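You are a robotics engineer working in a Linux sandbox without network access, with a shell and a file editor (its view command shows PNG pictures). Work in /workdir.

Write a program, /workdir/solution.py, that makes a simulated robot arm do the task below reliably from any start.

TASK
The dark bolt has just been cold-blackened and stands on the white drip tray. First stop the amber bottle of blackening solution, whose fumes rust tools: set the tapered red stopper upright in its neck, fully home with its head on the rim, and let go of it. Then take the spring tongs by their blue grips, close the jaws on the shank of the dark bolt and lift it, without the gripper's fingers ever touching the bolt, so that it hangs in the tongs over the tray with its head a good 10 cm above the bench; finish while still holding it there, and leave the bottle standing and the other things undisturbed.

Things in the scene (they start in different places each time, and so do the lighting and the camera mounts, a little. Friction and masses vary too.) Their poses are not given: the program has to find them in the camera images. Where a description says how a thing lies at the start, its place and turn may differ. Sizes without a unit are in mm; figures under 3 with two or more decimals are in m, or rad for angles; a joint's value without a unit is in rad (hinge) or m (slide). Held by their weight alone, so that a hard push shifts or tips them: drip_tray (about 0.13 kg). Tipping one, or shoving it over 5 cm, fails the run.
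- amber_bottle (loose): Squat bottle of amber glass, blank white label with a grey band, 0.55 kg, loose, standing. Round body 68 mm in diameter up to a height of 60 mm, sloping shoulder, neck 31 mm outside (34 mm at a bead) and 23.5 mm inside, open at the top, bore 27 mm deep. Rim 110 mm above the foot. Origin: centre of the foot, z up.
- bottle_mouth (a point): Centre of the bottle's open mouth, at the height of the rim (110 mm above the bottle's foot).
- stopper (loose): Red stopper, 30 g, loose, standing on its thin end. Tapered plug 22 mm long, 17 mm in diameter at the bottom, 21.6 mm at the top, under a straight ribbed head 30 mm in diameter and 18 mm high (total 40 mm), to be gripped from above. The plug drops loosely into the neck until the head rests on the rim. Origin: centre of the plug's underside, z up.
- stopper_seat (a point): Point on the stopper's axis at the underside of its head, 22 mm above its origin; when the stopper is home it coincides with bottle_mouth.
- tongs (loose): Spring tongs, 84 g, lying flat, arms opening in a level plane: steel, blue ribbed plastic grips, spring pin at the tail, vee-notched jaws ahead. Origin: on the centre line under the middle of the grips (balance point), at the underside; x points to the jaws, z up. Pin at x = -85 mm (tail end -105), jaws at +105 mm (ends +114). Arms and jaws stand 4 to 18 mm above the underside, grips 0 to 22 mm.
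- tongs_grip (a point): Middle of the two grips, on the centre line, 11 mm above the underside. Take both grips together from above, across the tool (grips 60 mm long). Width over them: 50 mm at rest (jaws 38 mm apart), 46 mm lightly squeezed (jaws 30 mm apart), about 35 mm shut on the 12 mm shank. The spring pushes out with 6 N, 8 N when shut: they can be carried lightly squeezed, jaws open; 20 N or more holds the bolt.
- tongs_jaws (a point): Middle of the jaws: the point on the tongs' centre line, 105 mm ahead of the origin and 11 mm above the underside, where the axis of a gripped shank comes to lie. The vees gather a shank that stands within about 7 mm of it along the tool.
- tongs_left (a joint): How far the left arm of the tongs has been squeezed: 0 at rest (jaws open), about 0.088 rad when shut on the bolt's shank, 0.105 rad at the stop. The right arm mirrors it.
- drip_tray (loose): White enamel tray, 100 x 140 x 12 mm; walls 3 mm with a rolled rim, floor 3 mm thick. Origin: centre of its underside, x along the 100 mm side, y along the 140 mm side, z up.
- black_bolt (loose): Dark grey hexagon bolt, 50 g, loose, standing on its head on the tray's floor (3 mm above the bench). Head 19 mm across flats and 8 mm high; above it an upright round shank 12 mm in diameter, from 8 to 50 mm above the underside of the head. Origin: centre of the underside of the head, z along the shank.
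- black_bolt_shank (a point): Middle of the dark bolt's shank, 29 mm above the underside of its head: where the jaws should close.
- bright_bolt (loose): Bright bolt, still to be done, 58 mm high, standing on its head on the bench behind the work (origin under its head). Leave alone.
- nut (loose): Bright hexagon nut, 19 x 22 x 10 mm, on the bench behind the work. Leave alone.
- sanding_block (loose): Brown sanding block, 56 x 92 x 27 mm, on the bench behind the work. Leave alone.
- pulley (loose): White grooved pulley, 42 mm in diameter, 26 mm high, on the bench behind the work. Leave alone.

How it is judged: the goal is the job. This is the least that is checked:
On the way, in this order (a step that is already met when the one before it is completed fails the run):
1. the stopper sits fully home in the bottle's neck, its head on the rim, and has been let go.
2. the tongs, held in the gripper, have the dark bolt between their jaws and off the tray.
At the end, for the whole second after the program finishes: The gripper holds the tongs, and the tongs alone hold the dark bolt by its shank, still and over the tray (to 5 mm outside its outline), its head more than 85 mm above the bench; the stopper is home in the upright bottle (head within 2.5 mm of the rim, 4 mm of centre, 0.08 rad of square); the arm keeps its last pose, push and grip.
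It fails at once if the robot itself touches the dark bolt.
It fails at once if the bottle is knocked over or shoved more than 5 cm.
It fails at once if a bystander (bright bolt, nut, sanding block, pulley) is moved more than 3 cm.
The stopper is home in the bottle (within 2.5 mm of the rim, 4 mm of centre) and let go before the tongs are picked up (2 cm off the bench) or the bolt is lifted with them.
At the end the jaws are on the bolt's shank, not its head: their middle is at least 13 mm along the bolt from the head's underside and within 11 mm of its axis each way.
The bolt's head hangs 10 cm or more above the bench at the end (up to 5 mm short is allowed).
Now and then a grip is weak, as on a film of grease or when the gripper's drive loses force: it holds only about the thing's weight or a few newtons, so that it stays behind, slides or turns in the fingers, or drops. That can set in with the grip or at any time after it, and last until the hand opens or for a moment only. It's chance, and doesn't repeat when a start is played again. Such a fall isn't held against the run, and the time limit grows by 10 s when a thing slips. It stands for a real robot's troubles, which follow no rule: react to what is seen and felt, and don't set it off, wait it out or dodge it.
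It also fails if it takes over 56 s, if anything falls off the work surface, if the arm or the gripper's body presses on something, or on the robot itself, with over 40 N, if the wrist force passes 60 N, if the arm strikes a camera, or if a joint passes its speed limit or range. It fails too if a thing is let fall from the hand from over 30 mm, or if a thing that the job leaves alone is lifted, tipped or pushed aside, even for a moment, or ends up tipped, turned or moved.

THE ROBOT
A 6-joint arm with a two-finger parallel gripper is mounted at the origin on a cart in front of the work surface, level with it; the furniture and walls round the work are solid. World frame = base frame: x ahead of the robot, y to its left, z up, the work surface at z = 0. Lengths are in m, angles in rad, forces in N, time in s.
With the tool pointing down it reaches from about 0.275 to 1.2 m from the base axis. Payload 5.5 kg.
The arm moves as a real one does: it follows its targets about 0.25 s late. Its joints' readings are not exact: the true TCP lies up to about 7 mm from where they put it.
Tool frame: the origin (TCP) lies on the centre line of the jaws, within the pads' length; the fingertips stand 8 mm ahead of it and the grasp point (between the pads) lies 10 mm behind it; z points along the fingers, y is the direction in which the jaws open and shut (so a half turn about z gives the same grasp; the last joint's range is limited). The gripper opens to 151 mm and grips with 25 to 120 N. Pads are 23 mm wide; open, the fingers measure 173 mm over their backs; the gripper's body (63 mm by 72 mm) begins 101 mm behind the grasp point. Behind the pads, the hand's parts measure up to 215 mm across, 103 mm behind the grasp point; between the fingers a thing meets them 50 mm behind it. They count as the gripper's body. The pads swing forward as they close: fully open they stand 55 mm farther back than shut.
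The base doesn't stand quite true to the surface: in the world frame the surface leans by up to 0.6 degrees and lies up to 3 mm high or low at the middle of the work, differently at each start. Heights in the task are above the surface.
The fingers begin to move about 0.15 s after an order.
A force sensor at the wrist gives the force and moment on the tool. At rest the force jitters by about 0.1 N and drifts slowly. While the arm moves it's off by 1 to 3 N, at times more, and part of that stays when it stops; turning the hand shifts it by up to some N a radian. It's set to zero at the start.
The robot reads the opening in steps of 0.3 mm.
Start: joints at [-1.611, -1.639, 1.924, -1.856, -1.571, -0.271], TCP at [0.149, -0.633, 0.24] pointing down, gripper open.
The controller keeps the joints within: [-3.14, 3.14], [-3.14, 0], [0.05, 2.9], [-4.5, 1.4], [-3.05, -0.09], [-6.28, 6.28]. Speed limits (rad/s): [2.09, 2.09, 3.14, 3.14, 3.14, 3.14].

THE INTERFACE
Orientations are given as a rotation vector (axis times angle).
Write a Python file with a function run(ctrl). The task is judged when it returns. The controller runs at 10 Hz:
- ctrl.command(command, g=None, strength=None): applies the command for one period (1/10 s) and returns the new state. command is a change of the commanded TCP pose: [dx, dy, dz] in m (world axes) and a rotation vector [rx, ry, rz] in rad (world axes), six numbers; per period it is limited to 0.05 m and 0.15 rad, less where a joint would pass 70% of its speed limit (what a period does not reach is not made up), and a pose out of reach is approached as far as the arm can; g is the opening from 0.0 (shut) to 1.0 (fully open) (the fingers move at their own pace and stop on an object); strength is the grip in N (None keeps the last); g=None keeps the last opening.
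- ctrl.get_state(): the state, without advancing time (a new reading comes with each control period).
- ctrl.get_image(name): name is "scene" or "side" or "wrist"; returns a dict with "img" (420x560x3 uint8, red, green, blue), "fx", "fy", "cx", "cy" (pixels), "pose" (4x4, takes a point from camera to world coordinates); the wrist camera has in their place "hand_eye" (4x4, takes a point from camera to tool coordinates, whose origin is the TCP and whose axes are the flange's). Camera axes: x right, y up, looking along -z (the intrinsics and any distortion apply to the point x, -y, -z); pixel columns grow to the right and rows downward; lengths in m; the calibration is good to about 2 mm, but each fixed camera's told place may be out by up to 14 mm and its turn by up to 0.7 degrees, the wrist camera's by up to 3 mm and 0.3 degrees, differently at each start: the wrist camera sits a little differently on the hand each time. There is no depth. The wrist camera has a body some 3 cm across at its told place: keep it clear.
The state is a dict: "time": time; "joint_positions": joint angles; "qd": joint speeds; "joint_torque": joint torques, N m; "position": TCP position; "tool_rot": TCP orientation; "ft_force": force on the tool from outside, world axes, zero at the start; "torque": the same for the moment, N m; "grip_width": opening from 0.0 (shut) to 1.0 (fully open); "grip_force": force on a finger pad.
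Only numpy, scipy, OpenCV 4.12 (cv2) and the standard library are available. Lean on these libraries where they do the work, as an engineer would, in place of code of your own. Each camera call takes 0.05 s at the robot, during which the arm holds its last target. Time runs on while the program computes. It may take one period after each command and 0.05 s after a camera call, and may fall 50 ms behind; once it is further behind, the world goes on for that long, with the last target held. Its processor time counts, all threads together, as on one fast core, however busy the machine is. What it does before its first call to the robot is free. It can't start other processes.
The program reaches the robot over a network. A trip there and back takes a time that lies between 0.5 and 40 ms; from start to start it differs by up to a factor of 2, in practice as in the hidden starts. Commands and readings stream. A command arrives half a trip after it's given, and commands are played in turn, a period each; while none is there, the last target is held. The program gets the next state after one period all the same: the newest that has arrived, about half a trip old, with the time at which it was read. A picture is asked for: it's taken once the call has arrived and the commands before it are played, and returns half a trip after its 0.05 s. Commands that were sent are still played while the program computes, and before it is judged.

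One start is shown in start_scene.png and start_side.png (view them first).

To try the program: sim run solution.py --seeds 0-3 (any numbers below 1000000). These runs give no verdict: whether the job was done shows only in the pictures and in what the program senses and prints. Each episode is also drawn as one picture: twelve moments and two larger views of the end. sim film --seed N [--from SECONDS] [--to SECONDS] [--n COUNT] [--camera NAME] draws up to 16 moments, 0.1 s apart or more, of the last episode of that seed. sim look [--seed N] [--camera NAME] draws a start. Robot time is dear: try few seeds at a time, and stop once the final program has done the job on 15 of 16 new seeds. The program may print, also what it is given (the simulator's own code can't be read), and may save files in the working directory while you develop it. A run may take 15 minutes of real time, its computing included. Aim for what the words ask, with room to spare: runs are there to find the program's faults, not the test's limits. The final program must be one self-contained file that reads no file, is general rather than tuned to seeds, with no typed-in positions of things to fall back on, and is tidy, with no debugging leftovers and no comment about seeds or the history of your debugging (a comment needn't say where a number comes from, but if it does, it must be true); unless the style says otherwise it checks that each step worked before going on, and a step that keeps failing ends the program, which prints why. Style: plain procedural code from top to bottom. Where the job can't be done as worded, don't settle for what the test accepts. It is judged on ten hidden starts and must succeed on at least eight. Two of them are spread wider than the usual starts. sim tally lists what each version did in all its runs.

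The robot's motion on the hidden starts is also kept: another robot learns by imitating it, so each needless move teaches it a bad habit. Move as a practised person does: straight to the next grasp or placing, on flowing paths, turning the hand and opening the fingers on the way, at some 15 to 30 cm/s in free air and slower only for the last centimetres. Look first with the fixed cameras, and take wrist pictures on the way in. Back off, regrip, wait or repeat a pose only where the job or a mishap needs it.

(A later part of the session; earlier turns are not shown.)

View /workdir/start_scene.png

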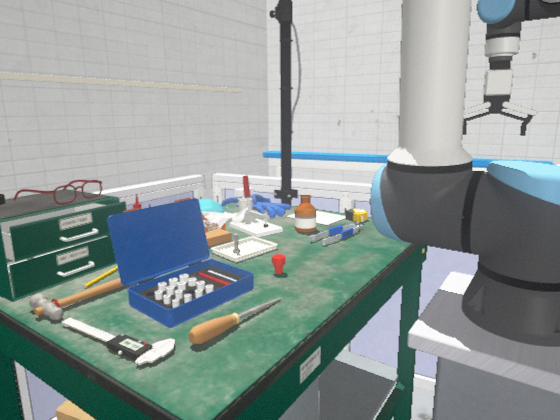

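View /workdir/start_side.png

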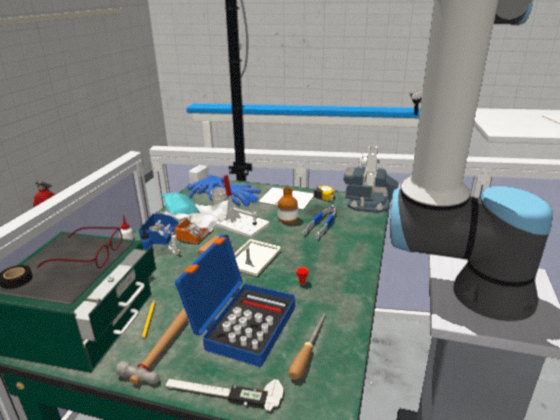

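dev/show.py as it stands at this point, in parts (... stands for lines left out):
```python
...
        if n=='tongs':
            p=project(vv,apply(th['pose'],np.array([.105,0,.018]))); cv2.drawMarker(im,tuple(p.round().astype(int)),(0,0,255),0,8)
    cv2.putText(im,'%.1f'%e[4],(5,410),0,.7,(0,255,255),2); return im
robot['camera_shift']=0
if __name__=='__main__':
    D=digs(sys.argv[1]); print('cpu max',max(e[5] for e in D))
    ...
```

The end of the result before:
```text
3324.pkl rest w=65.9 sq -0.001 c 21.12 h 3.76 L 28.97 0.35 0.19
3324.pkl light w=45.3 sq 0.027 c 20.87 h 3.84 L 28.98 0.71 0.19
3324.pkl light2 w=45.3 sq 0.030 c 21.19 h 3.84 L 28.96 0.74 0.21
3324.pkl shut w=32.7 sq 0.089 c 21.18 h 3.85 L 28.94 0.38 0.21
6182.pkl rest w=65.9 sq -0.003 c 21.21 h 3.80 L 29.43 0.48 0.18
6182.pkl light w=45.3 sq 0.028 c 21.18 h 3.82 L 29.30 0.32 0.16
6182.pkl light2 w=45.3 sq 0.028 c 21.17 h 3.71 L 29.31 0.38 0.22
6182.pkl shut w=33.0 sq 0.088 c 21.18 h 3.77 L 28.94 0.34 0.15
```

```bash
cd /workdir; cat > solution.py <<'E'
"""Stopper the amber bottle, then lift the dark bolt with the spring tongs.

The fixed cameras give the stopper's place. Everything else is found, and all is refined, in wrist
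pictures taken on the move, by fitting each thing's known outline to the edges in the picture.
A hand pose is (x, y, z, yaw, tilt): yaw is the heading of the camera's side of the hand, and tilt
leans the hand towards that side. Units are m, rad, N and s, but shapes are written in mm.
"""
import cv2
import numpy as np
from scipy.ndimage import uniform_filter1d
from scipy.spatial.transform import Rotation, Slerp

cv2.setNumThreads(1)
MM = 0.001
UP = np.array([0.0, 0.0, 1.0])
ATTEMPTS = 4

# The robot.
FULL_OPENING = 151 * MM
FINGER_LINK = 80 * MM        # the pads swing on links of about this length
FINGERTIP = 8 * MM           # ahead of the TCP, fingers shut
PICTURE_AGE = 0.055          # a picture is this much older than the state that follows it
LEAST_REACH = 0.3

# Its motion.
STEP_TIME = 0.13             # a control period and its share of the picture taken every other one
CRUISE_SPEED = 0.29
ACCELERATION = 0.6
POSE_SCALE = np.array([1, 1, 1, 0.27, 0.4])    # path length per unit of each pose coordinate
CLEAR_HEIGHT = 0.18          # of the TCP, to pass over the stoppered bottle
SURVEY_HEIGHT = 0.31
BUMP_FORCE = 12.0
TOUCH_FORCE = 4.0

# The things.
RIM_HEIGHT = 110 * MM
STOPPER_SEAT = 22 * MM
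STOPPER_HEAD = 31 * MM       # middle of the head
STOPPER_WIDTH = 30 * MM
TONGS_PIN = -85 * MM
TONGS_JAWS = np.array([105, 0, 11]) * MM
TONGS_REST = 50 * MM
TONGS_CARRIED = 45 * MM
TONGS_SHUT = 35 * MM
TRAY_SIZE = np.array([100, 140]) * MM
TRAY_FLOOR = 3 * MM
TRAY_HEIGHT = 12 * MM
BOLT_SHANK = 29 * MM
BOLT_LIFT = 0.125            # height of the bolt's head at the end

# The map of the bench: corner, cell size and (columns, rows).
MAP_CORNER = np.array([0.3, -0.6])
MAP_CELL = 4 * MM
MAP_SIZE = (170, 270)

robot = {}     # the controller, its newest state and picture, the commanded pose
things = {}    # name -> pose, covariance, shape and colour of each thing being tracked
bench = {}     # the clutter map, the bench's height, where the stopper stood, what is still to be found


class GiveUp(Exception):
    """The job cannot be finished; the message says why."""


def report(text):
    print(f"{robot['state']['time']:5.1f} s: {text}")


# ---------------------------------------------------------------- geometry

def transform(rotation, position):
    matrix = np.eye(4)
    matrix[:3, :3] = rotation.as_matrix()
    matrix[:3, 3] = position
    return matrix


def upright(position, yaw=0.0):
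    return transform(Rotation.from_euler("z", yaw), position)


def apply(matrix, points):
    return points @ matrix[:3, :3].T + matrix[:3, 3]


def heading(vector):
    return np.arctan2(vector[1], vector[0])


def direction(yaw):
    return np.array([np.cos(yaw), np.sin(yaw), 0.0])


def unwound(yaw):
    """The same heading, counted so that the last joint stays well inside its range."""
    return (yaw + np.pi + 0.5) % (2 * np.pi) - np.pi - 0.5


def apart(first, second):
    """Level distance."""
    return np.linalg.norm(first[..., :2] - second[..., :2], axis=-1)


def project(view, points):
    """Pixels of points given in the frame that view['camera'] leads to."""
    local = (points - view["camera"][:3, 3]) @ view["camera"][:3, :3]
    depth = np.maximum(-local[..., 2:], 0.01)
    return view["centre"] + view["focal"] * local[..., :2] * [1, -1] / depth


def at_height(view, pixels, z):
    """Where the pixels' lines of sight reach height z."""
    flat = (pixels - view["centre"]) / view["focal"] * [1, -1]
    rays = np.concatenate([flat, -np.ones_like(flat[..., :1])], -1) @ view["camera"][:3, :3].T
    eye = view["camera"][:3, 3]
    return eye + rays * (z - eye[2]) / rays[..., 2:]


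def sample(image, pixels):
    return cv2.remap(image, pixels.astype(np.float32), None, cv2.INTER_LINEAR)


# ---------------------------------------------------------------- shapes: lists of convex pieces

def turned(*profile):
    """A convex solid of revolution from (radius, height) pairs."""
    angles = np.linspace(0, 2 * np.pi, 40, endpoint=False)
    return np.vstack([np.c_[r * np.cos(angles), r * np.sin(angles), np.full(40, z)] for r, z in profile]) * MM


def block(xs, ys, zs):
    return np.array([[x, y, z] for x in xs for y in ys for z in zs], float) * MM


STOPPER_SHAPE = [turned((15, 22), (15, 38), (14.5, 40)), turned((8.5, 0), (10.8, 22))]
AMBER_SHAPE = [turned((34, 48), (34, 60), (30, 70), (15.5, 84)), turned((15.5, 84), (17, 106), (15.5, 110))]
BOLT_SHAPE = [turned((9.8, 0), (9.8, 7)), turned((5.8, 8), (5.8, 50))]


def grips_shape(width=TONGS_REST):
    """The two blue grips of the tongs when squeezed to this width."""
    squeeze = (TONGS_REST - np.clip(width, TONGS_SHUT, TONGS_REST)) / (2 * -TONGS_PIN)
    pin = np.array([TONGS_PIN, 0, 0])
    left = apply(upright([0, 21.2 * MM, 0], 0.057), block((-29.2, 29.2), (-3.8, 3.8), (0, 22)))
    left = apply(upright(pin, -squeeze), left - pin)
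    return [left, left * [1, -1, 1]]


def fingertip(width):
    """How far the fingertips stand ahead of the TCP at this opening."""
    return FINGERTIP - FINGER_LINK + np.sqrt(FINGER_LINK ** 2 - (width / 2) ** 2)


def hand_shape(width):
    """What of the hand can hide things from the wrist camera, in tool coordinates."""
    half, tip = width / 2 / MM, fingertip(width) / MM
    pad = block((-12, 11.5), (half, half + 12), (tip - 35, tip))
    inner = np.vstack([block((-12, 0), (half, half + 25), (tip - 35, tip - 25)),
                       block((-12, -2), (5, 30), (-112, -100))])
    outer = np.vstack([block((-10, 11), (half + 6, half + 44), (tip - 42, tip - 30)),
                       block((-10, 5), (12, 46), (-115, -95))])
    side = [pad, inner, outer]
    return side + [piece * [1, -1, 1] for piece in side] + [block((-30, 0), (-40, 40), (-120, -105))]


# ---------------------------------------------------------------- colours: higher on the thing

def channels(colours):
    return np.moveaxis(colours.astype(np.float32), -1, 0)


def redness(colours):
    r, g, b = channels(colours)
    return np.minimum((r - np.maximum(g, b)) / (r + 15) - 0.3, 2 * (0.16 - np.abs(g - b) / (r + 15)))


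def amberness(colours):
    r, g, b = channels(colours)
    return np.minimum((r - g) / (r + 10) - 0.13, 2 * ((g - b) / (r + 10) - 0.08))


def blueness(colours):
    r, g, b = channels(colours)
    return (b - np.maximum(r, g)) / (b + 20) - 0.13


def darkness(colours):
    return -np.log(channels(colours).mean(0) + 10)


def blobs(view, colour, least):
    """Outlines (pixels) of the patches of this colour with at least this many pixels."""
    mask = (colour(view["image"]) > 0).astype(np.uint8)
    contours, _ = cv2.findContours(mask, cv2.RETR_EXTERNAL, cv2.CHAIN_APPROX_NONE)
    return [c[:, 0].astype(float) for c in contours if cv2.contourArea(c) >= least]


def footprint(view, contour, z):
    """Centre, short side, long side and long direction of a patch taken to lie at height z."""
    points = (at_height(view, contour, z)[:, :2] / MM).astype(np.float32)
    centre, (a, b), degrees = cv2.minAreaRect(points)
    yaw = np.radians(degrees) + (np.pi / 2 if b > a else 0)
    return np.r_[centre, 0] * MM, min(a, b) * MM, max(a, b) * MM, yaw


# ---------------------------------------------------------------- fitting outlines

def variances(spread_mm, turn=(0.002, 0.002, 0.002)):
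    """A pose's covariance from the standard deviations of its place and orientation."""
    return np.diag(np.r_[np.multiply(spread_mm, MM), turn] ** 2)


def new_thing(pose, shape, colour, covariance):
    """A thing to track. Its pose is in the world's frame, or in the tool's while it is held."""
    return {"pose": pose, "shape": shape, "colour": colour, "covariance": covariance,
            "held": False, "seen from": None, "match": 0.0}


def outline(view, thing):
    """Points on the thing's visible outline: own coordinates, pixels, normals, and their share of all."""
    hulls = []
    for piece in thing["shape"]:
        pixels = project(view, apply(thing["pose"], piece))
        order = cv2.convexHull(pixels.astype(np.float32), returnPoints=False)[:, 0]
        closed = np.r_[order, order[0]]
        sides = np.diff(pixels[closed], axis=0)
        lengths = np.linalg.norm(sides, axis=1) + 1e-9
        outward = sides[:, ::-1] * [1, -1] / lengths[:, None]
        hulls.append((outward, (pixels[order] * outward).sum(1), np.r_[0, np.cumsum(lengths)], piece[closed]))
    points, normals = [], []
    for hull in hulls:
        outward, _, arc, corners = hull
        along = (np.arange(60) + 0.5) / 60 * arc[-1]
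        own = np.stack([np.interp(along, arc, column) for column in corners.T], 1)
        pixels = project(view, apply(thing["pose"], own))
        outside = np.ones(len(own), bool)
        for other in hulls:
            if other is not hull:
                outside &= (pixels @ other[0].T - other[1]).max(1) > 1
        points.append(own[outside])
        normals.append(outward[np.searchsorted(arc, along) - 1][outside])
    points, normals = np.vstack(points), np.vstack(normals)
    if len(points) == 0:
        return points, normals, normals, 0.0
    pixels = project(view, apply(thing["pose"], points))
    clear = sample(view["clear"], np.stack([pixels, pixels + 3 * normals], 1)).min(1) > 0.99
    return points[clear], pixels[clear], normals[clear], clear.mean()


def inside_level(view, colour, pixels):
    level = colour(sample(view["image"], pixels))
    return level if colour is darkness else np.clip(4 * level, -0.4, 0.4)


def edge_offsets(view, colour, pixels, normals, reach):
    """How far along each normal the thing's edge really lies (pixels; nan where there is none)."""
    steps = np.arange(-reach - 1, reach + 1.1, 0.5)
    level = inside_level(view, colour, pixels[:, None] + steps[:, None] * normals[:, None])
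    drop = level[:, :-4] - level[:, 4:]
    best = np.argmax(np.minimum(drop, 0.6) * np.exp(-0.5 * (steps[2:-2] / reach) ** 2) + 0.1 * drop, axis=1)
    offsets = steps[2:-2][best]
    # The blend from the inner colour to the outer one places the edge to a fraction of a pixel.
    across = offsets[:, None] + np.linspace(-2.25, 2.25, 10)
    strip = sample(view["image"], pixels[:, None] + across[..., None] * normals[:, None]).astype(float)
    change = strip[:, :1] - strip[:, -1:]
    inner = ((strip - strip[:, -1:]) * change).sum(2) / ((change ** 2).sum(2) + 1)
    offsets = offsets + 0.5 * np.clip(inner, 0, 1).sum(1) - 2.5
    return np.where(drop[np.arange(len(best)), best] > 0.2, offsets, np.nan)


def coarse_shift(view, thing):
    """The level shift, within the pose's uncertainty, that lays the outline best on edges."""
    points, _, normals, visible = outline(view, thing)
    reach = min(3 * np.sqrt(thing["covariance"][0, 0]), 21 * MM)
    if visible < 0.3 or reach < 4 * MM:
        return np.zeros(3)
    grid = np.linspace(-reach, reach, 2 * int(reach / (2 * MM)) + 1)
    shifts = np.stack(np.meshgrid(grid, grid, 0), -1).reshape(-1, 3)
    pixels = project(view, apply(thing["pose"], points[::2]) + shifts[:, None])
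    inner, outer = (inside_level(view, thing["colour"], pixels + side * normals[::2]) for side in (-2.5, 2.5))
    score = (np.clip(inner - outer, -0.4, 0.4) * sample(view["clear"], pixels)).mean(1)
    return shifts[np.argmax(score - 0.02 * np.linalg.norm(shifts, axis=1) / reach)]


def fit(view, thing):
    """The thing after a Kalman update from its outline; 'match' is the share of that found on edges."""
    prior = np.linalg.inv(thing["covariance"])
    rotation, position = Rotation.from_matrix(thing["pose"][:3, :3]), thing["pose"][:3, 3]
    shift = np.r_[np.zeros(3) if thing["held"] else coarse_shift(view, thing), 0, 0, 0]
    fitted = dict(thing, pose=transform(rotation, position + shift[:3]))
    for reach in (7, 4, 2.5):
        points, pixels, normals, visible = outline(view, fitted)
        offsets = edge_offsets(view, thing["colour"], pixels, normals, reach) if visible > 0.25 else np.zeros(0)
        found = np.isfinite(offsets)
        if found.sum() < 10:
            return dict(thing, match=0.0, visible=visible)
        places = apply(fitted["pose"], points[found])
        nudged = project(view, places[:, None] + np.eye(3) * 1e-5)
        slide = ((nudged - pixels[found, None]) * normals[found, None]).sum(2) / 1e-5
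        jacobian = np.hstack([slide, np.cross(places - fitted["pose"][:3, 3], slide)])
        error, update = offsets[found], np.zeros(6)
        for scale in reach * np.array([1, 0.5, 0.4, 0.4]):
            # Neighbouring edge points err alike, so all together count as 30 that are good to a pixel.
            weighted = jacobian.T * 30 / found.sum() / (1 + ((error - jacobian @ update) / scale) ** 2) ** 2
            information = prior + weighted @ jacobian
            update = np.linalg.solve(information, weighted @ error - prior @ shift)
        shift = shift + update
        fitted["pose"] = transform(Rotation.from_rotvec(shift[3:]) * rotation, position + shift[:3])
    match = np.sum(np.abs(error - jacobian @ update) < 1.3) / len(points)
    fitted.update(covariance=np.linalg.inv(information), match=match, visible=visible)
    fitted["seen from"] = view["tool"]
    return fitted


def track(view, thing):
    """Refine a thing at rest. The farther the hand has moved since, the less earlier pictures count."""
    moved = view["tool"] - thing["seen from"]
    distance, turn = np.linalg.norm(moved[:3, 3]), np.linalg.norm(moved[:3, 0])
    sideways = 0.2 + 12 * distance + 2 * turn
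    drift = variances((sideways, sideways, 0.1 + 6 * distance), (0, 0, 0.002 + 0.02 * turn))
    fitted = fit(view, dict(thing, covariance=thing["covariance"] + drift))
    thing.update(fitted if fitted["match"] > 0.55 else {"match": fitted["match"]})


def track_held(view, thing):
    """Follow a thing in the hand, where it may slide down or turn about the line between the pads."""
    view = dict(view, camera=view["hand_eye"])
    fitted = fit(view, dict(thing, covariance=thing["covariance"] + variances((0.05, 0.1, 0.3), (0.002,) * 3)))
    if fitted["match"] < 0.85:
        loose = thing["covariance"] + variances((1, 0.5, 5), (0.005, 0.06, 0.005))
        for pitch in thing["pitches"]:
            start = transform(Rotation.from_euler("y", pitch), np.zeros(3)) @ thing["pose"]
            slipped = fit(view, dict(thing, pose=start, covariance=loose))
            if slipped["match"] > fitted["match"] + 0.1:
                fitted = slipped
            if fitted["match"] >= 0.85:
                break
    thing.update(fitted if fitted["match"] > 0.55 else {"match": fitted["match"]})
    thing["misses"] = 0 if fitted["match"] > 0.55 else thing["misses"] + 1


def best_fitting(view, candidates):
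    """The candidate, fitted, whose outline is most clearly in the picture at its height; or None."""
    best, best_score = None, 0.45
    for candidate in candidates:
        fitted = fit(view, candidate)
        score = fitted["match"] - abs(fitted["pose"][2, 3] - candidate["pose"][2, 3]) / 0.05
        if fitted["match"] > 0.7 and fitted["visible"] > 0.65 and score > best_score:
            best, best_score = fitted, score
    return best


# ---------------------------------------------------------------- finding things

def make_view(shot, camera):
    return {"image": np.ascontiguousarray(shot["img"]), "camera": camera,
            "focal": np.array([shot["fx"], shot["fy"]]), "centre": np.array([shot["cx"], shot["cy"]])}


def hide(view, shape, pose):
    """The view with a shape (posed in the tool's frame) struck out of its mask of usable pixels."""
    clear = view["clear"].copy()
    for piece in shape:
        pixels = project(view, apply(view["tool"] @ pose, piece)).round().astype(np.int32)
        cv2.fillConvexPoly(clear, cv2.convexHull(pixels), 0)
    return dict(view, clear=clear)


def wrist_view(shot, tool, width):
    hand_eye = shot["hand_eye"].copy()
    hand_eye[1, 3] += robot["camera shift"]
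    view = make_view(shot, tool @ hand_eye)
    view.update(hand_eye=hand_eye, tool=tool, width=width, clear=np.ones(view["image"].shape[:2], np.float32))
    return hide(view, hand_shape(width), np.eye(4))


def centre_camera(view):
    """The gap between the black pads is centred on the tool's axis: correct the camera's place by it."""
    tip, half = fingertip(view["width"]), view["width"] / 2
    points = np.array([[x * MM, side * half, tip] for side in (-1, 1) for x in np.linspace(-6, 8, 8)])
    pixels = project(view, apply(view["tool"], points))
    normals = np.repeat([[1.0, 0], [-1.0, 0]], 8, axis=0)
    offsets = (edge_offsets(view, darkness, pixels, normals, 10) * normals[:, 0]).reshape(2, 8)
    left, right = np.median(offsets, axis=1)
    if abs(left - right) < 4:
        scale = (pixels[8:, 0].mean() - pixels[:8, 0].mean()) / view["width"]
        robot["shifts seen"].append(robot["camera shift"] - (left + right) / 2 / scale)
        robot["camera shift"] = np.median(robot["shifts seen"])


def sight_stopper(views):
    """The stopper's place from the fixed cameras: a red patch of its size, at one spot in both."""
    sightings = [[], []]
    for view, seen in zip(views, sightings):
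        for contour in blobs(view, redness, 25):
            low, high = contour.min(0), contour.max(0)
            place = at_height(view, (low + high) / 2, STOPPER_SEAT)
            depth = (view["camera"][:3, 3] - place) @ view["camera"][:3, 2]
            misfit = np.abs(np.log((high - low + 1) * abs(depth) / view["focal"] / [31 * MM, 46 * MM])).sum()
            if depth > 0 and misfit < 0.8 and np.linalg.norm(place) < 1:
                seen.append((misfit, place))
    pairs = [(m + n + apart(p, q) / 0.1, (p + q) / 2)
             for m, p in sightings[0] for n, q in sightings[1] if apart(p, q) < 0.1]
    choices = pairs or sightings[0] + sightings[1]
    if not choices:
        raise GiveUp("neither fixed camera shows the stopper")
    return min(choices, key=lambda choice: choice[0])[1] * [1, 1, 0]


def red_patches(view):
    """Places of red patches of the stopper's size."""
    patches = [footprint(view, contour, 25 * MM) for contour in blobs(view, redness, 200)]
    return [centre for centre, short, long, _ in patches if 24 * MM < short < 42 * MM and long < 60 * MM]


def find_stopper(view):
    return best_fitting(view, [new_thing(upright(place), STOPPER_SHAPE, redness, variances((6, 6, 5)))
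                               for place in red_patches(view) if apart(place, bench["stopper spot"]) < 0.08])


def find_fallen_stopper(view, place):
    """The stopper near this place, whether upright, on its head or on its side."""
    foot, standing = place + bench["height"] * UP, variances((4, 4, 8))
    postures = [(upright(foot), standing), (transform(Rotation.from_euler("x", np.pi), foot + 40 * MM * UP), standing)]
    for yaw in np.arange(12) * np.pi / 6:
        rotation = Rotation.from_euler("yz", [np.pi / 2, yaw])
        tip = foot + STOPPER_WIDTH / 2 * UP - STOPPER_SEAT * direction(yaw)
        postures.append((transform(rotation, tip), variances((4, 4, 4), (0.05, 0.05, 0.25))))
    return best_fitting(view, [new_thing(pose, STOPPER_SHAPE, redness, spread) for pose, spread in postures])


def find_bottle(view):
    patches = [footprint(view, contour, 65 * MM) for contour in blobs(view, amberness, 1200)]
    return best_fitting(view, [new_thing(upright(centre), AMBER_SHAPE, amberness, variances((7, 7, 5)))
                               for centre, short, long, _ in patches if 55 * MM < short < 78 * MM and long < 0.11])


def arms_contrast(view, pose):
    """How much brighter than their surroundings the steel arms are, if the tongs lie at this pose."""
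    xs = np.r_[np.linspace(-78, -64, 8), np.linspace(66, 94, 8)]
    ys = np.interp(xs, (-79, -62, 66, 96), (6, 16.5, 24.5, 19.7))
    points = np.array([[[x, side * (y + aside), 18] for aside in (-1, 0, 1, -5, 5)]
                       for x, y in zip(xs, ys) for side in (-1, 1)]) * MM
    pixels = project(view, apply(pose, points))
    clear = sample(view["clear"], pixels).min(1) > 0.99
    level = -darkness(sample(view["image"], pixels))
    ridge = level[:, :3].max(1) - level[:, 3:].max(1)
    return np.median(ridge[clear]) if clear.sum() >= 12 else 0.0


def find_tongs(view):
    """Two blue bars side by side; the steel arms tell which way the jaws point."""
    patches = [footprint(view, contour, 13 * MM) for contour in blobs(view, blueness, 150)]
    bars = [centre for centre, short, long, _ in patches if short < 28 * MM and 50 * MM < long < 80 * MM]
    for first in bars:
        for second in bars:
            if 34 * MM < apart(first, second) < 52 * MM:
                pose = upright((first + second) / 2 + bench["height"] * UP, heading(first - second) - np.pi / 2)
                spread = variances((3, 3, 5), (0.002, 0.002, 0.1))
                tongs = best_fitting(view, [new_thing(pose, grips_shape(), blueness, spread)])
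                if tongs and arms_contrast(view, tongs["pose"]) > 0.12:
                    return tongs
    return None


def find_tray(view):
    """The pose of a pale, filled rectangle of the tray's size, or None."""
    pale = np.minimum.reduce(cv2.split(view["image"]))
    for threshold in (215, 185, 155, 125, 95):
        mask = cv2.morphologyEx((pale > threshold).astype(np.uint8), cv2.MORPH_OPEN, np.ones((2, 2)))
        for contour in cv2.findContours(mask, cv2.RETR_EXTERNAL, cv2.CHAIN_APPROX_SIMPLE)[0]:
            if cv2.contourArea(contour) < 4000:
                continue
            centre, short, long, yaw = footprint(view, contour[:, 0], TRAY_HEIGHT)
            area = cv2.contourArea(at_height(view, contour[:, 0], TRAY_HEIGHT)[:, :2].astype(np.float32))
            if np.all(np.abs([short, long] - TRAY_SIZE - 2 * MM) < 7 * MM) and area > 0.75 * short * long:
                return upright(centre, yaw - np.pi / 2)
    return None


def find_bolt(view):
    """The spot on the tray above which a whole upright line looks dark, and has the bolt's outline."""
    tray = find_tray(view)
    if tray is None:
        return None
    xs, ys = np.meshgrid(np.arange(-40, 41, 2), np.arange(-60, 61, 2))
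    floor = apply(tray, np.stack([xs, ys, np.zeros_like(xs)], -1) * MM) + TRAY_FLOOR * UP
    grey = cv2.GaussianBlur(cv2.cvtColor(view["image"], cv2.COLOR_RGB2GRAY), (0, 0), 1.5)
    size = int(30 * MM * view["focal"][0] / view["camera"][2, 3]) | 1
    backdrop = cv2.morphologyEx(grey, cv2.MORPH_CLOSE, np.ones((size, size), np.uint8))
    shade = np.minimum(1 - grey / (backdrop + np.float32(1)), 0.45) * view["clear"]
    probes = [z * MM * UP for z in (15, 25, 35, 42, 48)]
    probes += [(7 * direction(angle) + 5 * UP) * MM for angle in np.arange(6) * np.pi / 3]
    levels = np.array([sample(shade, project(view, floor + probe)) for probe in probes])
    score = levels.mean(0) + levels.min(0)
    spot = np.unravel_index(np.argmax(score), score.shape)
    if score[spot] < 0.3:
        return None
    bolt = best_fitting(view, [new_thing(upright(floor[spot]), BOLT_SHAPE, darkness, variances((2, 2, 3)))])
    if bolt:
        clear_map(tray, TRAY_SIZE / 2 + 12 * MM)
    return bolt


FINDERS = {"stopper": find_stopper, "bottle": find_bottle, "tongs": find_tongs, "bolt": find_bolt}


def map_clutter(view):
    """Add the picture to a map of where the bench is not bare green."""
    small = cv2.resize(view["image"], None, fx=0.5, fy=0.5, interpolation=cv2.INTER_AREA)
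    r, g, b = channels(small)
    around = cv2.medianBlur(small[..., 0], 21).astype(np.float32)
    foreign = (b > 1.02 * g + 2) | (r > 1.15 * g + 4) | ((r > 0.9 * g) & ((r > 1.6 * around + 10) | (b > 200)))
    corners = np.float32([[0, 0], [500, 0], [500, 400], [0, 400]])
    cells = (at_height(view, corners, 0.0)[:, :2] - MAP_CORNER) / MAP_CELL
    warp = cv2.getPerspectiveTransform(corners / 2, cells.astype(np.float32))
    weight = np.ascontiguousarray(view["clear"][::2, ::2])
    bench["foreign"] += cv2.warpPerspective(foreign * weight, warp, MAP_SIZE)
    bench["looks"] += cv2.warpPerspective(weight, warp, MAP_SIZE)
    bench["mapped from"] = view["tool"][:3, 3]


def clear_map(pose, half_sides):
    """Mark a rectangle of the map as free: what lies there is low, or is being taken away."""
    corners = apply(pose, np.array([[-1, -1, 0], [1, -1, 0], [1, 1, 0], [-1, 1, 0]]) * [*half_sides, 0])
    cv2.fillConvexPoly(bench["looks"], ((corners[:, :2] - MAP_CORNER) / MAP_CELL).round().astype(np.int32), 1000)


def place_of(name):
    return things[name]["pose"][:3, 3]


def digest(view):
    """Use a wrist picture: track what is known, and look for what is still missing."""
    robot["view"] = view
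    held = next((name for name, thing in things.items() if thing["held"]), None)
    if held:
        if held == "tongs":
            things[held]["shape"] = grips_shape(view["width"])
        track_held(view, things[held])
        view = hide(view, things[held]["shape"], things[held]["pose"])
    elif len(robot["shifts seen"]) < 9 and view["width"] < 70 * MM:
        centre_camera(view)
    if held != "tongs" and np.linalg.norm(view["tool"][:3, 3] - bench["mapped from"]) > 0.04:
        map_clutter(view)
    for name in bench["wanted"]:
        if name not in things:
            found = FINDERS[name](view)
            if found:
                things[name] = found
        elif name != held:
            track(view, things[name])


# ---------------------------------------------------------------- choosing how to turn the hand

FINGERS_ROOM = (0, 20 * MM, 42 * MM)      # rectangles: centre ahead of the hand, half length, half width
TONGS_ROOM = (0, 114 * MM, 27 * MM)


def obstacles(near, reach=0.18):
    """Points on the bench, around a place, that are cluttered, unseen or taken by the bottle."""
    rows, columns = np.nonzero(bench["foreign"] + 0.1 > 0.4 * bench["looks"])
    points = MAP_CORNER + np.c_[columns, rows] * MAP_CELL
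    if "bottle" in things:
        points = np.vstack([points, (place_of("bottle") + turned((38, 0)))[:, :2]])
    return points[apart(points, near) < reach]


def around_stopper(place, reach=0.18):
    """Obstacles to handling the stopper at this place, the dark bolt among them."""
    points = obstacles(place, reach)
    points = points[apart(points, place) > 35 * MM]
    return np.vstack([points, (place_of("bolt") + turned((20, 0)))[:, :2]]) if "bolt" in things else points


def gaps(points, place, yaw, rectangle):
    """How far each point is from a rectangle that turns with the hand."""
    local = (points - place[:2]) @ upright(np.zeros(3), yaw)[:2, :2] - [rectangle[0], 0]
    return np.linalg.norm(np.maximum(np.abs(local) - rectangle[1:], 0), axis=1)


def crowding(points, place, yaw, rectangles, margin=30 * MM):
    """The cost of the narrowest gap to the points, on the scale of radians of turning."""
    gap = min(gaps(points, place, yaw, rectangle).min(initial=margin) for rectangle in rectangles)
    return 10 * (1 - gap / margin) ** 2


def stopper_yaw(place, planned):
    """The yaw nearest the planned one that leaves the fingers room beside the stopper."""
    points = around_stopper(place)
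    return min(planned + np.radians(np.arange(-90, 91, 10)),
               key=lambda yaw: abs(yaw - planned) + crowding(points, place, yaw, [FINGERS_ROOM], 25 * MM))


def lean_cost(place, lean):
    """How badly the hand would fit if it leant over from this place towards this heading."""
    points = around_stopper(place, 0.3)
    near = crowding(points, place, lean, [(50 * MM, 60 * MM, 42 * MM)], 20 * MM)
    far = np.sum(gaps(points, place, lean, (0.2, 0.08, 0.06)) == 0) * MAP_CELL ** 2 / (0.16 * 0.12)
    bottle = crowding(place_of("bottle")[None, :2], place, lean, [(0.12, 0.12, 0.07)], 0.05)
    too_near = np.linalg.norm(place + 0.28 * direction(lean)) < LEAST_REACH + 0.1
    return near + 5 * far + bottle + 100 * too_near


def tongs_crowding(pose):
    """The cost of the surroundings of the held tongs at this hand pose; off the map is unknown."""
    overhang = max(0.0, MAP_CORNER[0] - (pose[0] - TONGS_JAWS[0] * np.cos(pose[3])))
    return crowding(obstacles(pose), pose, pose[3], [TONGS_ROOM, FINGERS_ROOM], 40 * MM) + 12 * overhang


def bolt_yaw(now):
    """The heading for the tongs at the bolt: clear of everything, within reach, and little to turn."""
    bolt = place_of("bolt")

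    def cost(yaw):
        hand = bolt - TONGS_JAWS[0] * direction(yaw)
        return abs(yaw - now) + tongs_crowding(np.r_[hand, yaw]) + 100 * (np.linalg.norm(hand) < LEAST_REACH)

    return min(heading(bolt) + np.radians(np.arange(-110, 111, 10)), key=cost)


# ---------------------------------------------------------------- moving

def hand_rotation(pose):
    return Rotation.from_euler("xyz", [np.pi, pose[4], pose[3]])


def tool_now():
    return transform(Rotation.from_rotvec(robot["state"]["tool_rot"]), robot["state"]["position"])


def width_now():
    return robot["state"]["grip_width"] * FULL_OPENING


def at_z(pose, z):
    return np.r_[pose[:2], z, pose[3:]]


def raised(pose, by):
    return at_z(pose, pose[2] + by)


def step(pose=None, width=None, strength=None):
    """One control period: command a pose (default: stay) and, if given, an opening."""
    pose = robot["pose"] if pose is None else pose
    turn = hand_rotation(pose) * hand_rotation(robot["pose"]).inv()
    change = np.r_[pose[:3] - robot["pose"][:3], turn.as_rotvec()]
    opening = None if width is None else width / FULL_OPENING
    robot["speed"] = np.linalg.norm((pose - robot["pose"]) * POSE_SCALE) / STEP_TIME
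    robot["state"] = robot["ctrl"].command(change, g=opening, strength=strength)
    robot["pose"] = pose
    robot["steps"] += 1


def take_picture():
    """A wrist picture, with the pose that the hand had when it was taken."""
    before = robot["state"]
    shot = robot["ctrl"].get_image("wrist")
    after = robot["state"] = robot["ctrl"].get_state()
    share = 1 - PICTURE_AGE / max(after["time"] - before["time"], PICTURE_AGE)
    rotation = Slerp([0, 1], Rotation.from_rotvec([before["tool_rot"], after["tool_rot"]]))(share)
    position = before["position"] + share * (after["position"] - before["position"])
    return wrist_view(shot, transform(rotation, position), before["grip_width"] * FULL_OPENING)


def step_and_look(pose=None, width=None):
    """A step with a picture before every other one, which is worked on while the step is played."""
    view = take_picture() if robot["steps"] % 2 else None
    step(pose, width)
    if view:
        digest(view)


def rounded_path(corners, rounding):
    """Evenly spaced poses along a polyline whose corners are rounded, and its length."""
    arc = np.r_[0, np.cumsum(np.linalg.norm(np.diff(corners, axis=0) * POSE_SCALE, axis=1) + 1e-6)]
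    path = np.stack([np.interp(np.linspace(0, arc[-1], 301), arc, column) for column in corners.T], 1)
    half = int(min(rounding / arc[-1], 0.5) * 300) + 1
    padded = np.pad(path, ((half, half), (0, 0)), "reflect", reflect_type="odd")
    return uniform_filter1d(padded, 2 * half + 1, axis=0)[half:-half], arc[-1]


def travel(route, end_speed=0.015, rounding=0.045, width=None, stop=None, cruise=CRUISE_SPEED):
    """Move through the corners that route() gives, asking anew as the pictures come in.

    Returns False, at once, when stop() says so.
    """
    corners = np.vstack([robot["pose"], route()])
    done, speed = 0.0, robot["speed"]
    while True:
        update = np.array(route()) - corners[1:]
        size = np.linalg.norm(update * POSE_SCALE, axis=1).max()
        corners[1:] += update * min(0.7, 0.015 / (size + 1e-9))
        path, length = rounded_path(corners, rounding)
        left = length * (1 - done)
        speed = min(cruise, speed + ACCELERATION * STEP_TIME, end_speed + 2.2 * left)
        # A large correction is worked off before the last stretch is begun.
        done += np.clip(left - 2 * max(size - 3 * MM, 0), 0, speed * STEP_TIME) / length
        change = np.array([np.interp(done * 300, np.arange(301), column) for column in path.T]) - robot["pose"]
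        # The controller drops what exceeds its limits, so no step may.
        swing = abs(heading(robot["pose"] + change) - heading(robot["pose"]))
        excess = max(1.0, np.linalg.norm(change[:3]) / 0.045, np.linalg.norm(change[3:]) / 0.145,
                     swing / 0.13, (swing + abs(change[3])) / 0.2)
        step_and_look(robot["pose"] + change / excess, width)
        if stop and stop():
            return False
        if done > 1 - 1e-6 and excess == 1:
            return True


def push_guard(limit):
    """A test: has the upward push on the hand grown by more than the limit since this call?"""
    before = robot["state"]["ft_force"][2]
    return lambda: robot["state"]["ft_force"][2] - before > limit


def ease_off(width=None):
    """Take back the part of the commands that the arm has not yet followed downwards."""
    step(at_z(robot["pose"], robot["state"]["position"][2]), width)


def descend(goal):
    """Go the last stretch to goal(). Returns False if the hand runs into something."""
    if travel(lambda: [goal()], stop=push_guard(BUMP_FORCE)):
        return True
    ease_off()
    report("the hand ran into something")
    return False


def set_down(goal, release):
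    """Lower what is held to goal() and on until it touches, then open the fingers to this width."""
    touched = push_guard(TOUCH_FORCE)
    if travel(lambda: [raised(goal(), 3 * MM)], end_speed=0.01, stop=touched):
        while not touched() and robot["pose"][2] > goal()[2] - 12 * MM:
            step(raised(robot["pose"], -1 * MM))
    above = robot["state"]["position"][2] - goal()[2]
    if above > 14 * MM:
        ease_off()
        return False
    ease_off(release)
    wait_for_fingers()
    return True


def settle(within):
    """Let the arm catch up with its commands."""
    for _ in range(8):
        if np.linalg.norm(robot["state"]["position"] - robot["pose"][:3]) < within:
            return
        step()


def wait_for_fingers():
    step()
    for _ in range(10):
        before = width_now()
        step()
        if abs(width_now() - before) < 2.5 * MM:
            return


def grip(widths, strength):
    """Close through these openings, one per period, and wait until the fingers have stopped."""
    for width in widths:
        step(width=width, strength=strength)
    wait_for_fingers()


def seen_close(name):
    """Make sure, waiting a moment if need be, that the thing has been seen from about here."""
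    for _ in range(8):
        thing = things[name]
        if thing["match"] > 0.55 and apart(thing["seen from"][:3, 3], robot["pose"]) < 30 * MM:
            return True
        step_and_look()
    report(f"the {name} cannot be seen where expected")
    return False


def take_hold(name, pitches=(0.0,)):
    """Note a thing as held; the fingers have centred it and squared it to the pads."""
    pose = np.linalg.inv(tool_now()) @ things[name]["pose"]
    things[name].update(held=True, pose=transform(Rotation.from_euler("x", np.pi), pose[:3, 3] * [1, 0, 1]),
                        covariance=variances((2, 1, 0.3), (0.003, 0.003, 0.02)), misses=0, pitches=pitches)


def hand_for(name, point, target, yaw):
    """The upright hand pose that brings a point of the held thing to the target."""
    pose = np.r_[0, 0, 0, yaw, 0]
    pose[:3] = target - hand_rotation(pose).apply(apply(things[name]["pose"], point))
    return pose


def survey(found):
    """Pass over the work, from where the hand is, until found() says that the search is over."""
    if found():
        return True
    start = robot["pose"]
    passes = [(0.6, 0.25), (0.62, -0.45), (0.42, -0.45), (0.42, 0.4)]
    if heading(start) < 0:
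        passes = [passes[i] for i in (1, 0, 3, 2)]
    corners = [np.r_[radius * direction(angle)[:2], SURVEY_HEIGHT + 0.04, start[3], 0] for radius, angle in passes]
    return not travel(lambda: [at_z(start, SURVEY_HEIGHT)] + corners, rounding=0.08, stop=found)


def need(name):
    """Search for a thing that the pictures so far have not shown."""
    if name not in things:
        report(f"looking for the {name}")
        if not survey(lambda: name in things):
            raise GiveUp(f"the {name} cannot be found")


def way_over(goal, height):
    """Corners of a way from the hand's pose to above goal(), no lower than this, for travel."""
    start = robot["pose"]
    if apart(start, goal()) < 10 * MM and np.abs(start - goal())[3:].max() < 0.1:
        return lambda: []
    return lambda: [at_z(start, max(start[2], height)), at_z(goal(), height)]


# ---------------------------------------------------------------- the stopper

def stopper_grasp(yaw):
    """The pose for gripping the upright stopper, fingertips just short of the underside of its head."""
    return np.r_[place_of("stopper") + (STOPPER_SEAT + 3 * MM + fingertip(STOPPER_WIDTH)) * UP, yaw, 0]


def fly_in():
    """Swing over the work, so that the wrist camera sees all of it, and come down over the stopper."""
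    start = robot["pose"]
    plan = np.r_[bench["stopper spot"], start[3:]]

    def route():
        if "stopper" in things:
            plan[:2] = place_of("stopper")[:2]
            if robot["pose"][2] > 0.2:
                plan[3] = stopper_yaw(place_of("stopper"), plan[3])
        arc = [np.r_[0.57 * direction(angle)[:2], SURVEY_HEIGHT, start[3:]] for angle in (-0.9, -0.4)]
        return arc + [at_z(plan, 0.27), at_z(plan, 0.14)]

    travel(route, end_speed=0.24, rounding=0.11, width=52 * MM)


def pick_stopper():
    """Grip the upright stopper by its head."""
    yaw = stopper_yaw(place_of("stopper"), robot["pose"][3])
    over = way_over(lambda: stopper_grasp(yaw), CLEAR_HEIGHT)
    travel(lambda: over() + [raised(stopper_grasp(yaw), 45 * MM)], end_speed=0.11, width=52 * MM)
    if not seen_close("stopper") or not descend(lambda: stopper_grasp(yaw)):
        return False
    settle(6 * MM)
    grip([40 * MM, STOPPER_WIDTH, 0], 25)
    if stopper_gone():
        report("the fingers missed the stopper")
        return False
    if place_of("stopper")[2] < 20 * MM:
        bench["height"] = place_of("stopper")[2]
    take_hold("stopper")
    return True


def stopper_gone():
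    return width_now() < 15 * MM or things["stopper"].get("misses", 0) >= 3


def seat_stopper():
    """Carry the stopper to the bottle, turning part of the way for the tongs, set it home and let go."""
    start = robot["pose"]
    yaw = start[3] + (np.clip(0.5 * (tongs_yaw() - start[3]), -1.2, 1.2) if "tongs" in things else 0)

    def seated():
        return hand_for("stopper", STOPPER_SEAT * UP, place_of("bottle") + RIM_HEIGHT * UP, yaw)

    def route():
        top = raised(seated(), 65 * MM)
        short = top + (start - top) * min(0.07 / (apart(start, top) + MM), 0.8) * [1, 1, 0, 1, 0]
        return [at_z(start, max(start[2], 0.13)), short, top, raised(seated(), 32 * MM)]

    if not travel(route, end_speed=0.05, rounding=0.04, stop=stopper_gone):
        report("the stopper slipped out of the fingers")
        return False
    for _ in range(2):
        if not seen_close("bottle"):
            raise GiveUp("the bottle is not where it was")
        if set_down(seated, 50 * MM):
            break
        report("the stopper met the rim")
        travel(lambda: [raised(seated(), 40 * MM)])
    else:
        raise GiveUp("the stopper does not go into the neck")
    home = place_of("bottle") + (RIM_HEIGHT - STOPPER_SEAT) * UP
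    stopper = fit(take_picture(), new_thing(upright(home), STOPPER_SHAPE[:1], redness, variances((1.5, 1.5, 3))))
    offset = stopper["pose"][:3, 3] - home
    if stopper["match"] > 0.6 and np.linalg.norm(offset[:2]) < 3.5 * MM and offset[2] < 5 * MM:
        return True
    report("the stopper is not home")
    things["stopper"] = stopper if stopper["match"] > 0.6 else dict(things["stopper"], held=True)
    return False


def refind_stopper():
    """Find the stopper again after a mishap, however it lies."""
    lost_at = robot["state"]["position"]
    stopper = things.pop("stopper", None)
    if stopper and not stopper["held"] and stopper["match"] > 0.6 and stopper["pose"][2, 3] > 0.06:
        things["stopper"] = stopper
        return
    bench["wanted"].remove("stopper")
    start = robot["pose"]
    travel(lambda: [np.r_[start[:2], max(start[2], CLEAR_HEIGHT), start[3], 0]], end_speed=0.05, width=60 * MM)
    settle(5 * MM)
    digest(take_picture())
    rejected = []

    def patches():
        return [place for place in red_patches(robot["view"]) if all(apart(place, old) > 0.04 for old in rejected)]

    for _ in range(ATTEMPTS):
        if not survey(patches):
            break
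        place = min(patches(), key=lambda patch: apart(patch, lost_at))
        yaw = robot["pose"][3]
        travel(lambda: [np.r_[place[:2] - 30 * MM * direction(yaw)[:2], 0.16, yaw, 0]], end_speed=0.05)
        settle(3 * MM)
        digest(take_picture())
        nearest = min(red_patches(robot["view"]) or [place], key=lambda patch: apart(patch, place))
        stopper = find_fallen_stopper(robot["view"], nearest)
        if stopper:
            things["stopper"] = stopper
            bench["wanted"].append("stopper")
            return
        rejected.append(place)
    raise GiveUp("the stopper cannot be found")


def turn_stopper():
    """Move a fallen stopper to where it first stood, a quarter turn nearer upright if there is room.

    The hand grips it leaning one way and sets it down leaning the other.
    """
    axis, spot = things["stopper"]["pose"][:3, 2], bench["stopper spot"]
    lying, yaws = abs(axis[2]) < 0.7, unwound(np.radians(np.arange(0, 360, 15)))
    held_at = STOPPER_HEAD if lying else 7 * MM

    def middle():
        return apply(things["stopper"]["pose"], held_at * UP)

    if lying:
        yaw = unwound(heading(-axis))
    else:
        yaw = min(yaws, key=lambda y: lean_cost(middle(), y + np.pi) + 0.2 * abs(y - robot["pose"][3]))
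    tilt, turn = (-0.87, np.pi / 2) if lean_cost(middle(), yaw + np.pi) < 4 or not lying else (0.0, 0.0)
    stands = lying and turn > 0
    end_yaw = min(yaws, key=lambda y: lean_cost(spot, y) * (turn > 0) + lean_cost(spot, y + np.pi) * (not stands)
                  + 0.4 * abs(y - yaw))
    report("the stopper lies on its " + ("side" if lying else "head"))

    def grasp():
        pose = np.r_[middle(), yaw, tilt]
        pose[:3] += hand_rotation(pose).apply([0, 0, 7 * MM - fingertip(STOPPER_WIDTH)])
        return pose

    over = way_over(grasp, 0.16)
    travel(lambda: over() + [raised(grasp(), 45 * MM)], end_speed=0.1, width=52 * MM, cruise=0.25)
    if not descend(grasp):
        return
    settle(4 * MM)
    grip([40 * MM, STOPPER_WIDTH, 0], 25)
    bench["wanted"].remove("stopper")
    del things["stopper"]
    start = robot["pose"]
    end = np.r_[spot[:2], bench["height"] + (STOPPER_HEAD if stands else STOPPER_WIDTH / 2), end_yaw, tilt + turn]
    if travel(lambda: [at_z(start, 0.17), at_z(end, 0.17), raised(end, 30 * MM)], end_speed=0.06, cruise=0.25,
              stop=lambda: width_now() < 10 * MM) and not set_down(lambda: end, 52 * MM):
        raise GiveUp("the stopper cannot be set down")
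    travel(lambda: [raised(robot["pose"], 0) * 0 + at_z(end, 0.07)], end_speed=0.15) if width_now() > 40 * MM else None
    bench["wanted"].append("stopper")


def stop_bottle():
    fly_in()
    need("stopper")
    bench["stopper spot"] = place_of("stopper") * [1, 1, 0]
    clear_map(things["stopper"]["pose"], (25 * MM, 25 * MM))
    need("bottle")
    for _ in range(ATTEMPTS + 2):
        if things["stopper"]["pose"][2, 2] < 0.7:
            turn_stopper()
        elif pick_stopper() and seat_stopper():
            report("the stopper is home")
            bench["wanted"] = ["tongs", "bolt"]
            del things["stopper"]
            return
        refind_stopper()
    raise GiveUp("the stopper keeps getting away")


# ---------------------------------------------------------------- the tongs and the bolt

def tongs_yaw():
    return unwound(heading(things["tongs"]["pose"][:3, 0]))


def pick_tongs():
    """Take both grips from above, camera towards the jaws, and squeeze them lightly."""
    def grasp():
        return np.r_[place_of("tongs") + (5.5 * MM + fingertip(TONGS_CARRIED)) * UP, tongs_yaw(), 0]

    over = way_over(grasp, CLEAR_HEIGHT)
    travel(lambda: over() + [raised(grasp(), 55 * MM)], end_speed=0.13, width=66 * MM)
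    if not seen_close("tongs") or not descend(grasp):
        return False
    settle(6 * MM)
    grip([56 * MM, TONGS_REST, TONGS_CARRIED], 40)
    bench["height"] = (bench["height"] + place_of("tongs")[2]) / 2
    clear_map(things["tongs"]["pose"], (122 * MM, 38 * MM))
    take_hold("tongs", pitches=(0.0, 0.25, -0.25, 0.5, -0.5))
    things["tongs"].update({"as taken": things["tongs"]["pose"], "taken at": robot["pose"]})
    return True


def tongs_gone():
    return things["tongs"]["misses"] >= 2 or (things["tongs"]["misses"] and robot["state"]["grip_force"] < 1)


def tongs_slipped():
    """Have the tongs left the hand, or moved in it so far that grips or jaws are out of place?"""
    tongs, points = things["tongs"], np.array([np.zeros(3), TONGS_JAWS])
    moved = np.linalg.norm(apply(tongs["pose"], points) - apply(tongs["as taken"], points), axis=1)
    return tongs_gone() or moved[0] > 7 * MM or moved[1] > 15 * MM or width_now() > TONGS_CARRIED + 2.5 * MM


def put_tongs_back():
    """Lay the tongs down where they were taken, if they are still in the hand, and open it."""
    taken_at = things["tongs"]["taken at"]
    over = way_over(lambda: taken_at, CLEAR_HEIGHT)
    if not tongs_gone() and travel(lambda: over() + [raised(taken_at, 35 * MM)], end_speed=0.07, stop=tongs_gone):
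        travel(lambda: [taken_at], stop=push_guard(TOUCH_FORCE))
        settle(3 * MM)
        ease_off()
    grip([TONGS_REST, 66 * MM], 40)


def bring_jaws_to_bolt():
    """Carry the tongs over the bolt and lower the open jaws round its shank."""
    start, yaw = robot["pose"], bolt_yaw(robot["pose"][3])

    def around():
        shank = np.r_[place_of("bolt")[:2], bench["height"] + TRAY_FLOOR + BOLT_SHANK]
        return hand_for("tongs", TONGS_JAWS, shank, yaw)

    sweep = np.linspace(start, around(), 7)[1:-1]
    crowded = any(crowding(obstacles(pose), pose, pose[3], [TONGS_ROOM, FINGERS_ROOM]) > 2 for pose in sweep)
    height = CLEAR_HEIGHT if crowded else 0.125
    if not travel(lambda: [at_z(start, height), at_z(around(), height), raised(around(), 45 * MM)],
                  end_speed=0.05, rounding=0.06, stop=tongs_slipped):
        report("the tongs slipped")
        return False
    if not seen_close("bolt"):
        del things["bolt"]
        return False
    if not descend(around) or tongs_slipped():
        rise(0.1)
        return False
    settle(5 * MM)
    return True


def rise(height):
    goal = at_z(robot["pose"], height)
    travel(lambda: [goal], end_speed=0.1)


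def bolt_in_jaws():
    """A hard squeeze that leaves the grips wider than the tongs' own stop means the shank is between the jaws."""
    return 31.5 * MM < width_now() < TONGS_SHUT + 2.5 * MM and robot["state"]["grip_force"] > 20


def lift_bolt():
    """Shut the jaws and lift the bolt straight up over the tray."""
    grip(np.array([42, 39, 37, 35, 33, 25]) * MM, 40)
    down, foot = robot["pose"], place_of("bolt")[:2]
    if bolt_in_jaws():
        bench["wanted"].remove("bolt")

        def lifted():
            return hand_for("tongs", TONGS_JAWS - BOLT_SHANK * UP, np.r_[foot, bench["height"] + BOLT_LIFT], down[3])

        if travel(lambda: [lifted()], end_speed=0.03, stop=lambda: not bolt_in_jaws()) and holds_still(lifted):
            return True
        bench["wanted"].append("bolt")
    report("the jaws do not hold the bolt")
    if width_now() < TONGS_SHUT + 5 * MM:
        travel(lambda: [down], stop=push_guard(TOUCH_FORCE))
        ease_off()
    grip([40 * MM, TONGS_CARRIED], 40)
    rise(0.13)
    return False


def holds_still(goal):
    """Come to rest at goal(), making up for any turn of the tongs, and check that the bolt is still held."""
    for _ in range(ATTEMPTS):
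        settle(2 * MM)
        digest(take_picture())
        if not bolt_in_jaws() or tongs_gone():
            return False
        if np.linalg.norm(goal() - robot["pose"]) < 8 * MM:
            return True
        travel(lambda: [goal()], end_speed=0.03)
    return False


def take_bolt():
    for _ in range(ATTEMPTS):
        need("bolt")
        need("tongs")
        if pick_tongs():
            if bring_jaws_to_bolt() and lift_bolt():
                report("the bolt hangs in the tongs over the tray")
                return
            put_tongs_back()
        del things["tongs"]
        rise(max(robot["pose"][2], 0.07))
    raise GiveUp("the tongs keep failing to take the bolt")


def run(ctrl):
    fixed = [ctrl.get_image(name) for name in ("scene", "side")]
    state = ctrl.get_state()
    yaw = heading(Rotation.from_rotvec(state["tool_rot"]).apply([1, 0, 0]))
    robot.update({"ctrl": ctrl, "state": state, "pose": np.r_[state["position"], yaw, 0], "speed": 0.0, "steps": 0,
                  "camera shift": 0.0, "shifts seen": []})
    things.clear()
    bench.update({"foreign": np.zeros(MAP_SIZE[::-1], np.float32), "looks": np.zeros(MAP_SIZE[::-1], np.float32),
                  "mapped from": state["position"], "height": 0.0, "wanted": list(FINDERS)})
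    try:
        bench["stopper spot"] = sight_stopper([make_view(shot, shot["pose"]) for shot in fixed])
        stop_bottle()
        take_bolt()
    except GiveUp as reason:
        report(f"giving up: {reason}")
E
python3 - <<'E'
s=open('solution.py').read()
s=s.replace('''    if travel(lambda: [at_z(start, 0.17), at_z(end, 0.17), raised(end, 30 * MM)], end_speed=0.06, cruise=0.25,
              stop=lambda: width_now() < 10 * MM) and not set_down(lambda: end, 52 * MM):
        raise GiveUp("the stopper cannot be set down")
    travel(lambda: [raised(robot["pose"], 0) * 0 + at_z(end, 0.07)], end_speed=0.15) if width_now() > 40 * MM else None
''','''    if travel(lambda: [at_z(start, 0.17), at_z(end, 0.17), raised(end, 30 * MM)], end_speed=0.06, cruise=0.25,
              stop=lambda: width_now() < 10 * MM):
        if not set_down(lambda: end, 52 * MM):
            raise GiveUp("the stopper cannot be set down")
        rise(0.07)
''')
open('solution.py','w').write(s)
E
cat > dev/tail.py <<'E'

_run=run; _digest=digest; _LOG=[]; _report=report
def digest(view):
    import time
    t=time.process_time(); _digest(view)
    _LOG.append(('dig',view['image'],{k:v for k,v in view.items() if k not in('image','clear')},{k:{a:b for a,b in v.items() if a!='colour'} for k,v in things.items()},robot['state']['time'],time.process_time()-t))
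def _st(): return "w=%.1f gf=%.1f F%s p%s yaw %.2f "%(width_now()/MM,robot["state"]["grip_force"],robot["state"]["ft_force"].round(1),(robot["state"]["position"]/MM).round(1),robot['pose'][3])+' '.join("%s%s%s m%.2f"%(k[:4],'H' if v['held'] else '',(v["pose"][:3,3]/MM).round(1),v["match"]) for k,v in things.items() if k in bench['wanted'] and v['match']>0)
def _wrap(n):
    f=globals()[n]
    def g(*a,**k):
        r=f(*a,**k); print('   %.1f'%robot['state']['time'],n,r,_st()); return r
    globals()[n]=g
for _n in ('pick_stopper','set_down','pick_tongs','bring_jaws_to_bolt','lift_bolt','refind_stopper'): _wrap(_n)
def run(c0):
    import traceback
    c=Rec(c0)
    try: _run(c)
    except Exception: traceback.print_exc(file=__import__('sys').stdout)
    finally:
        c.log+=_LOG+[('bench',dict(bench))]; c.save('r')
E
sed -i "s/robot\['camera_shift'\]=0/robot['camera shift']=0/" dev/show.py
cat > dev/go.sh <<'E'
cd /workdir; cat solution.py dev/rec.py dev/tail.py $2 > dev/try.py; sim run dev/try.py --seeds $1 | grep -v printed: | sed 's/(forces smoothed.*limit)//'
E
bash dev/go.sh 5-8
```

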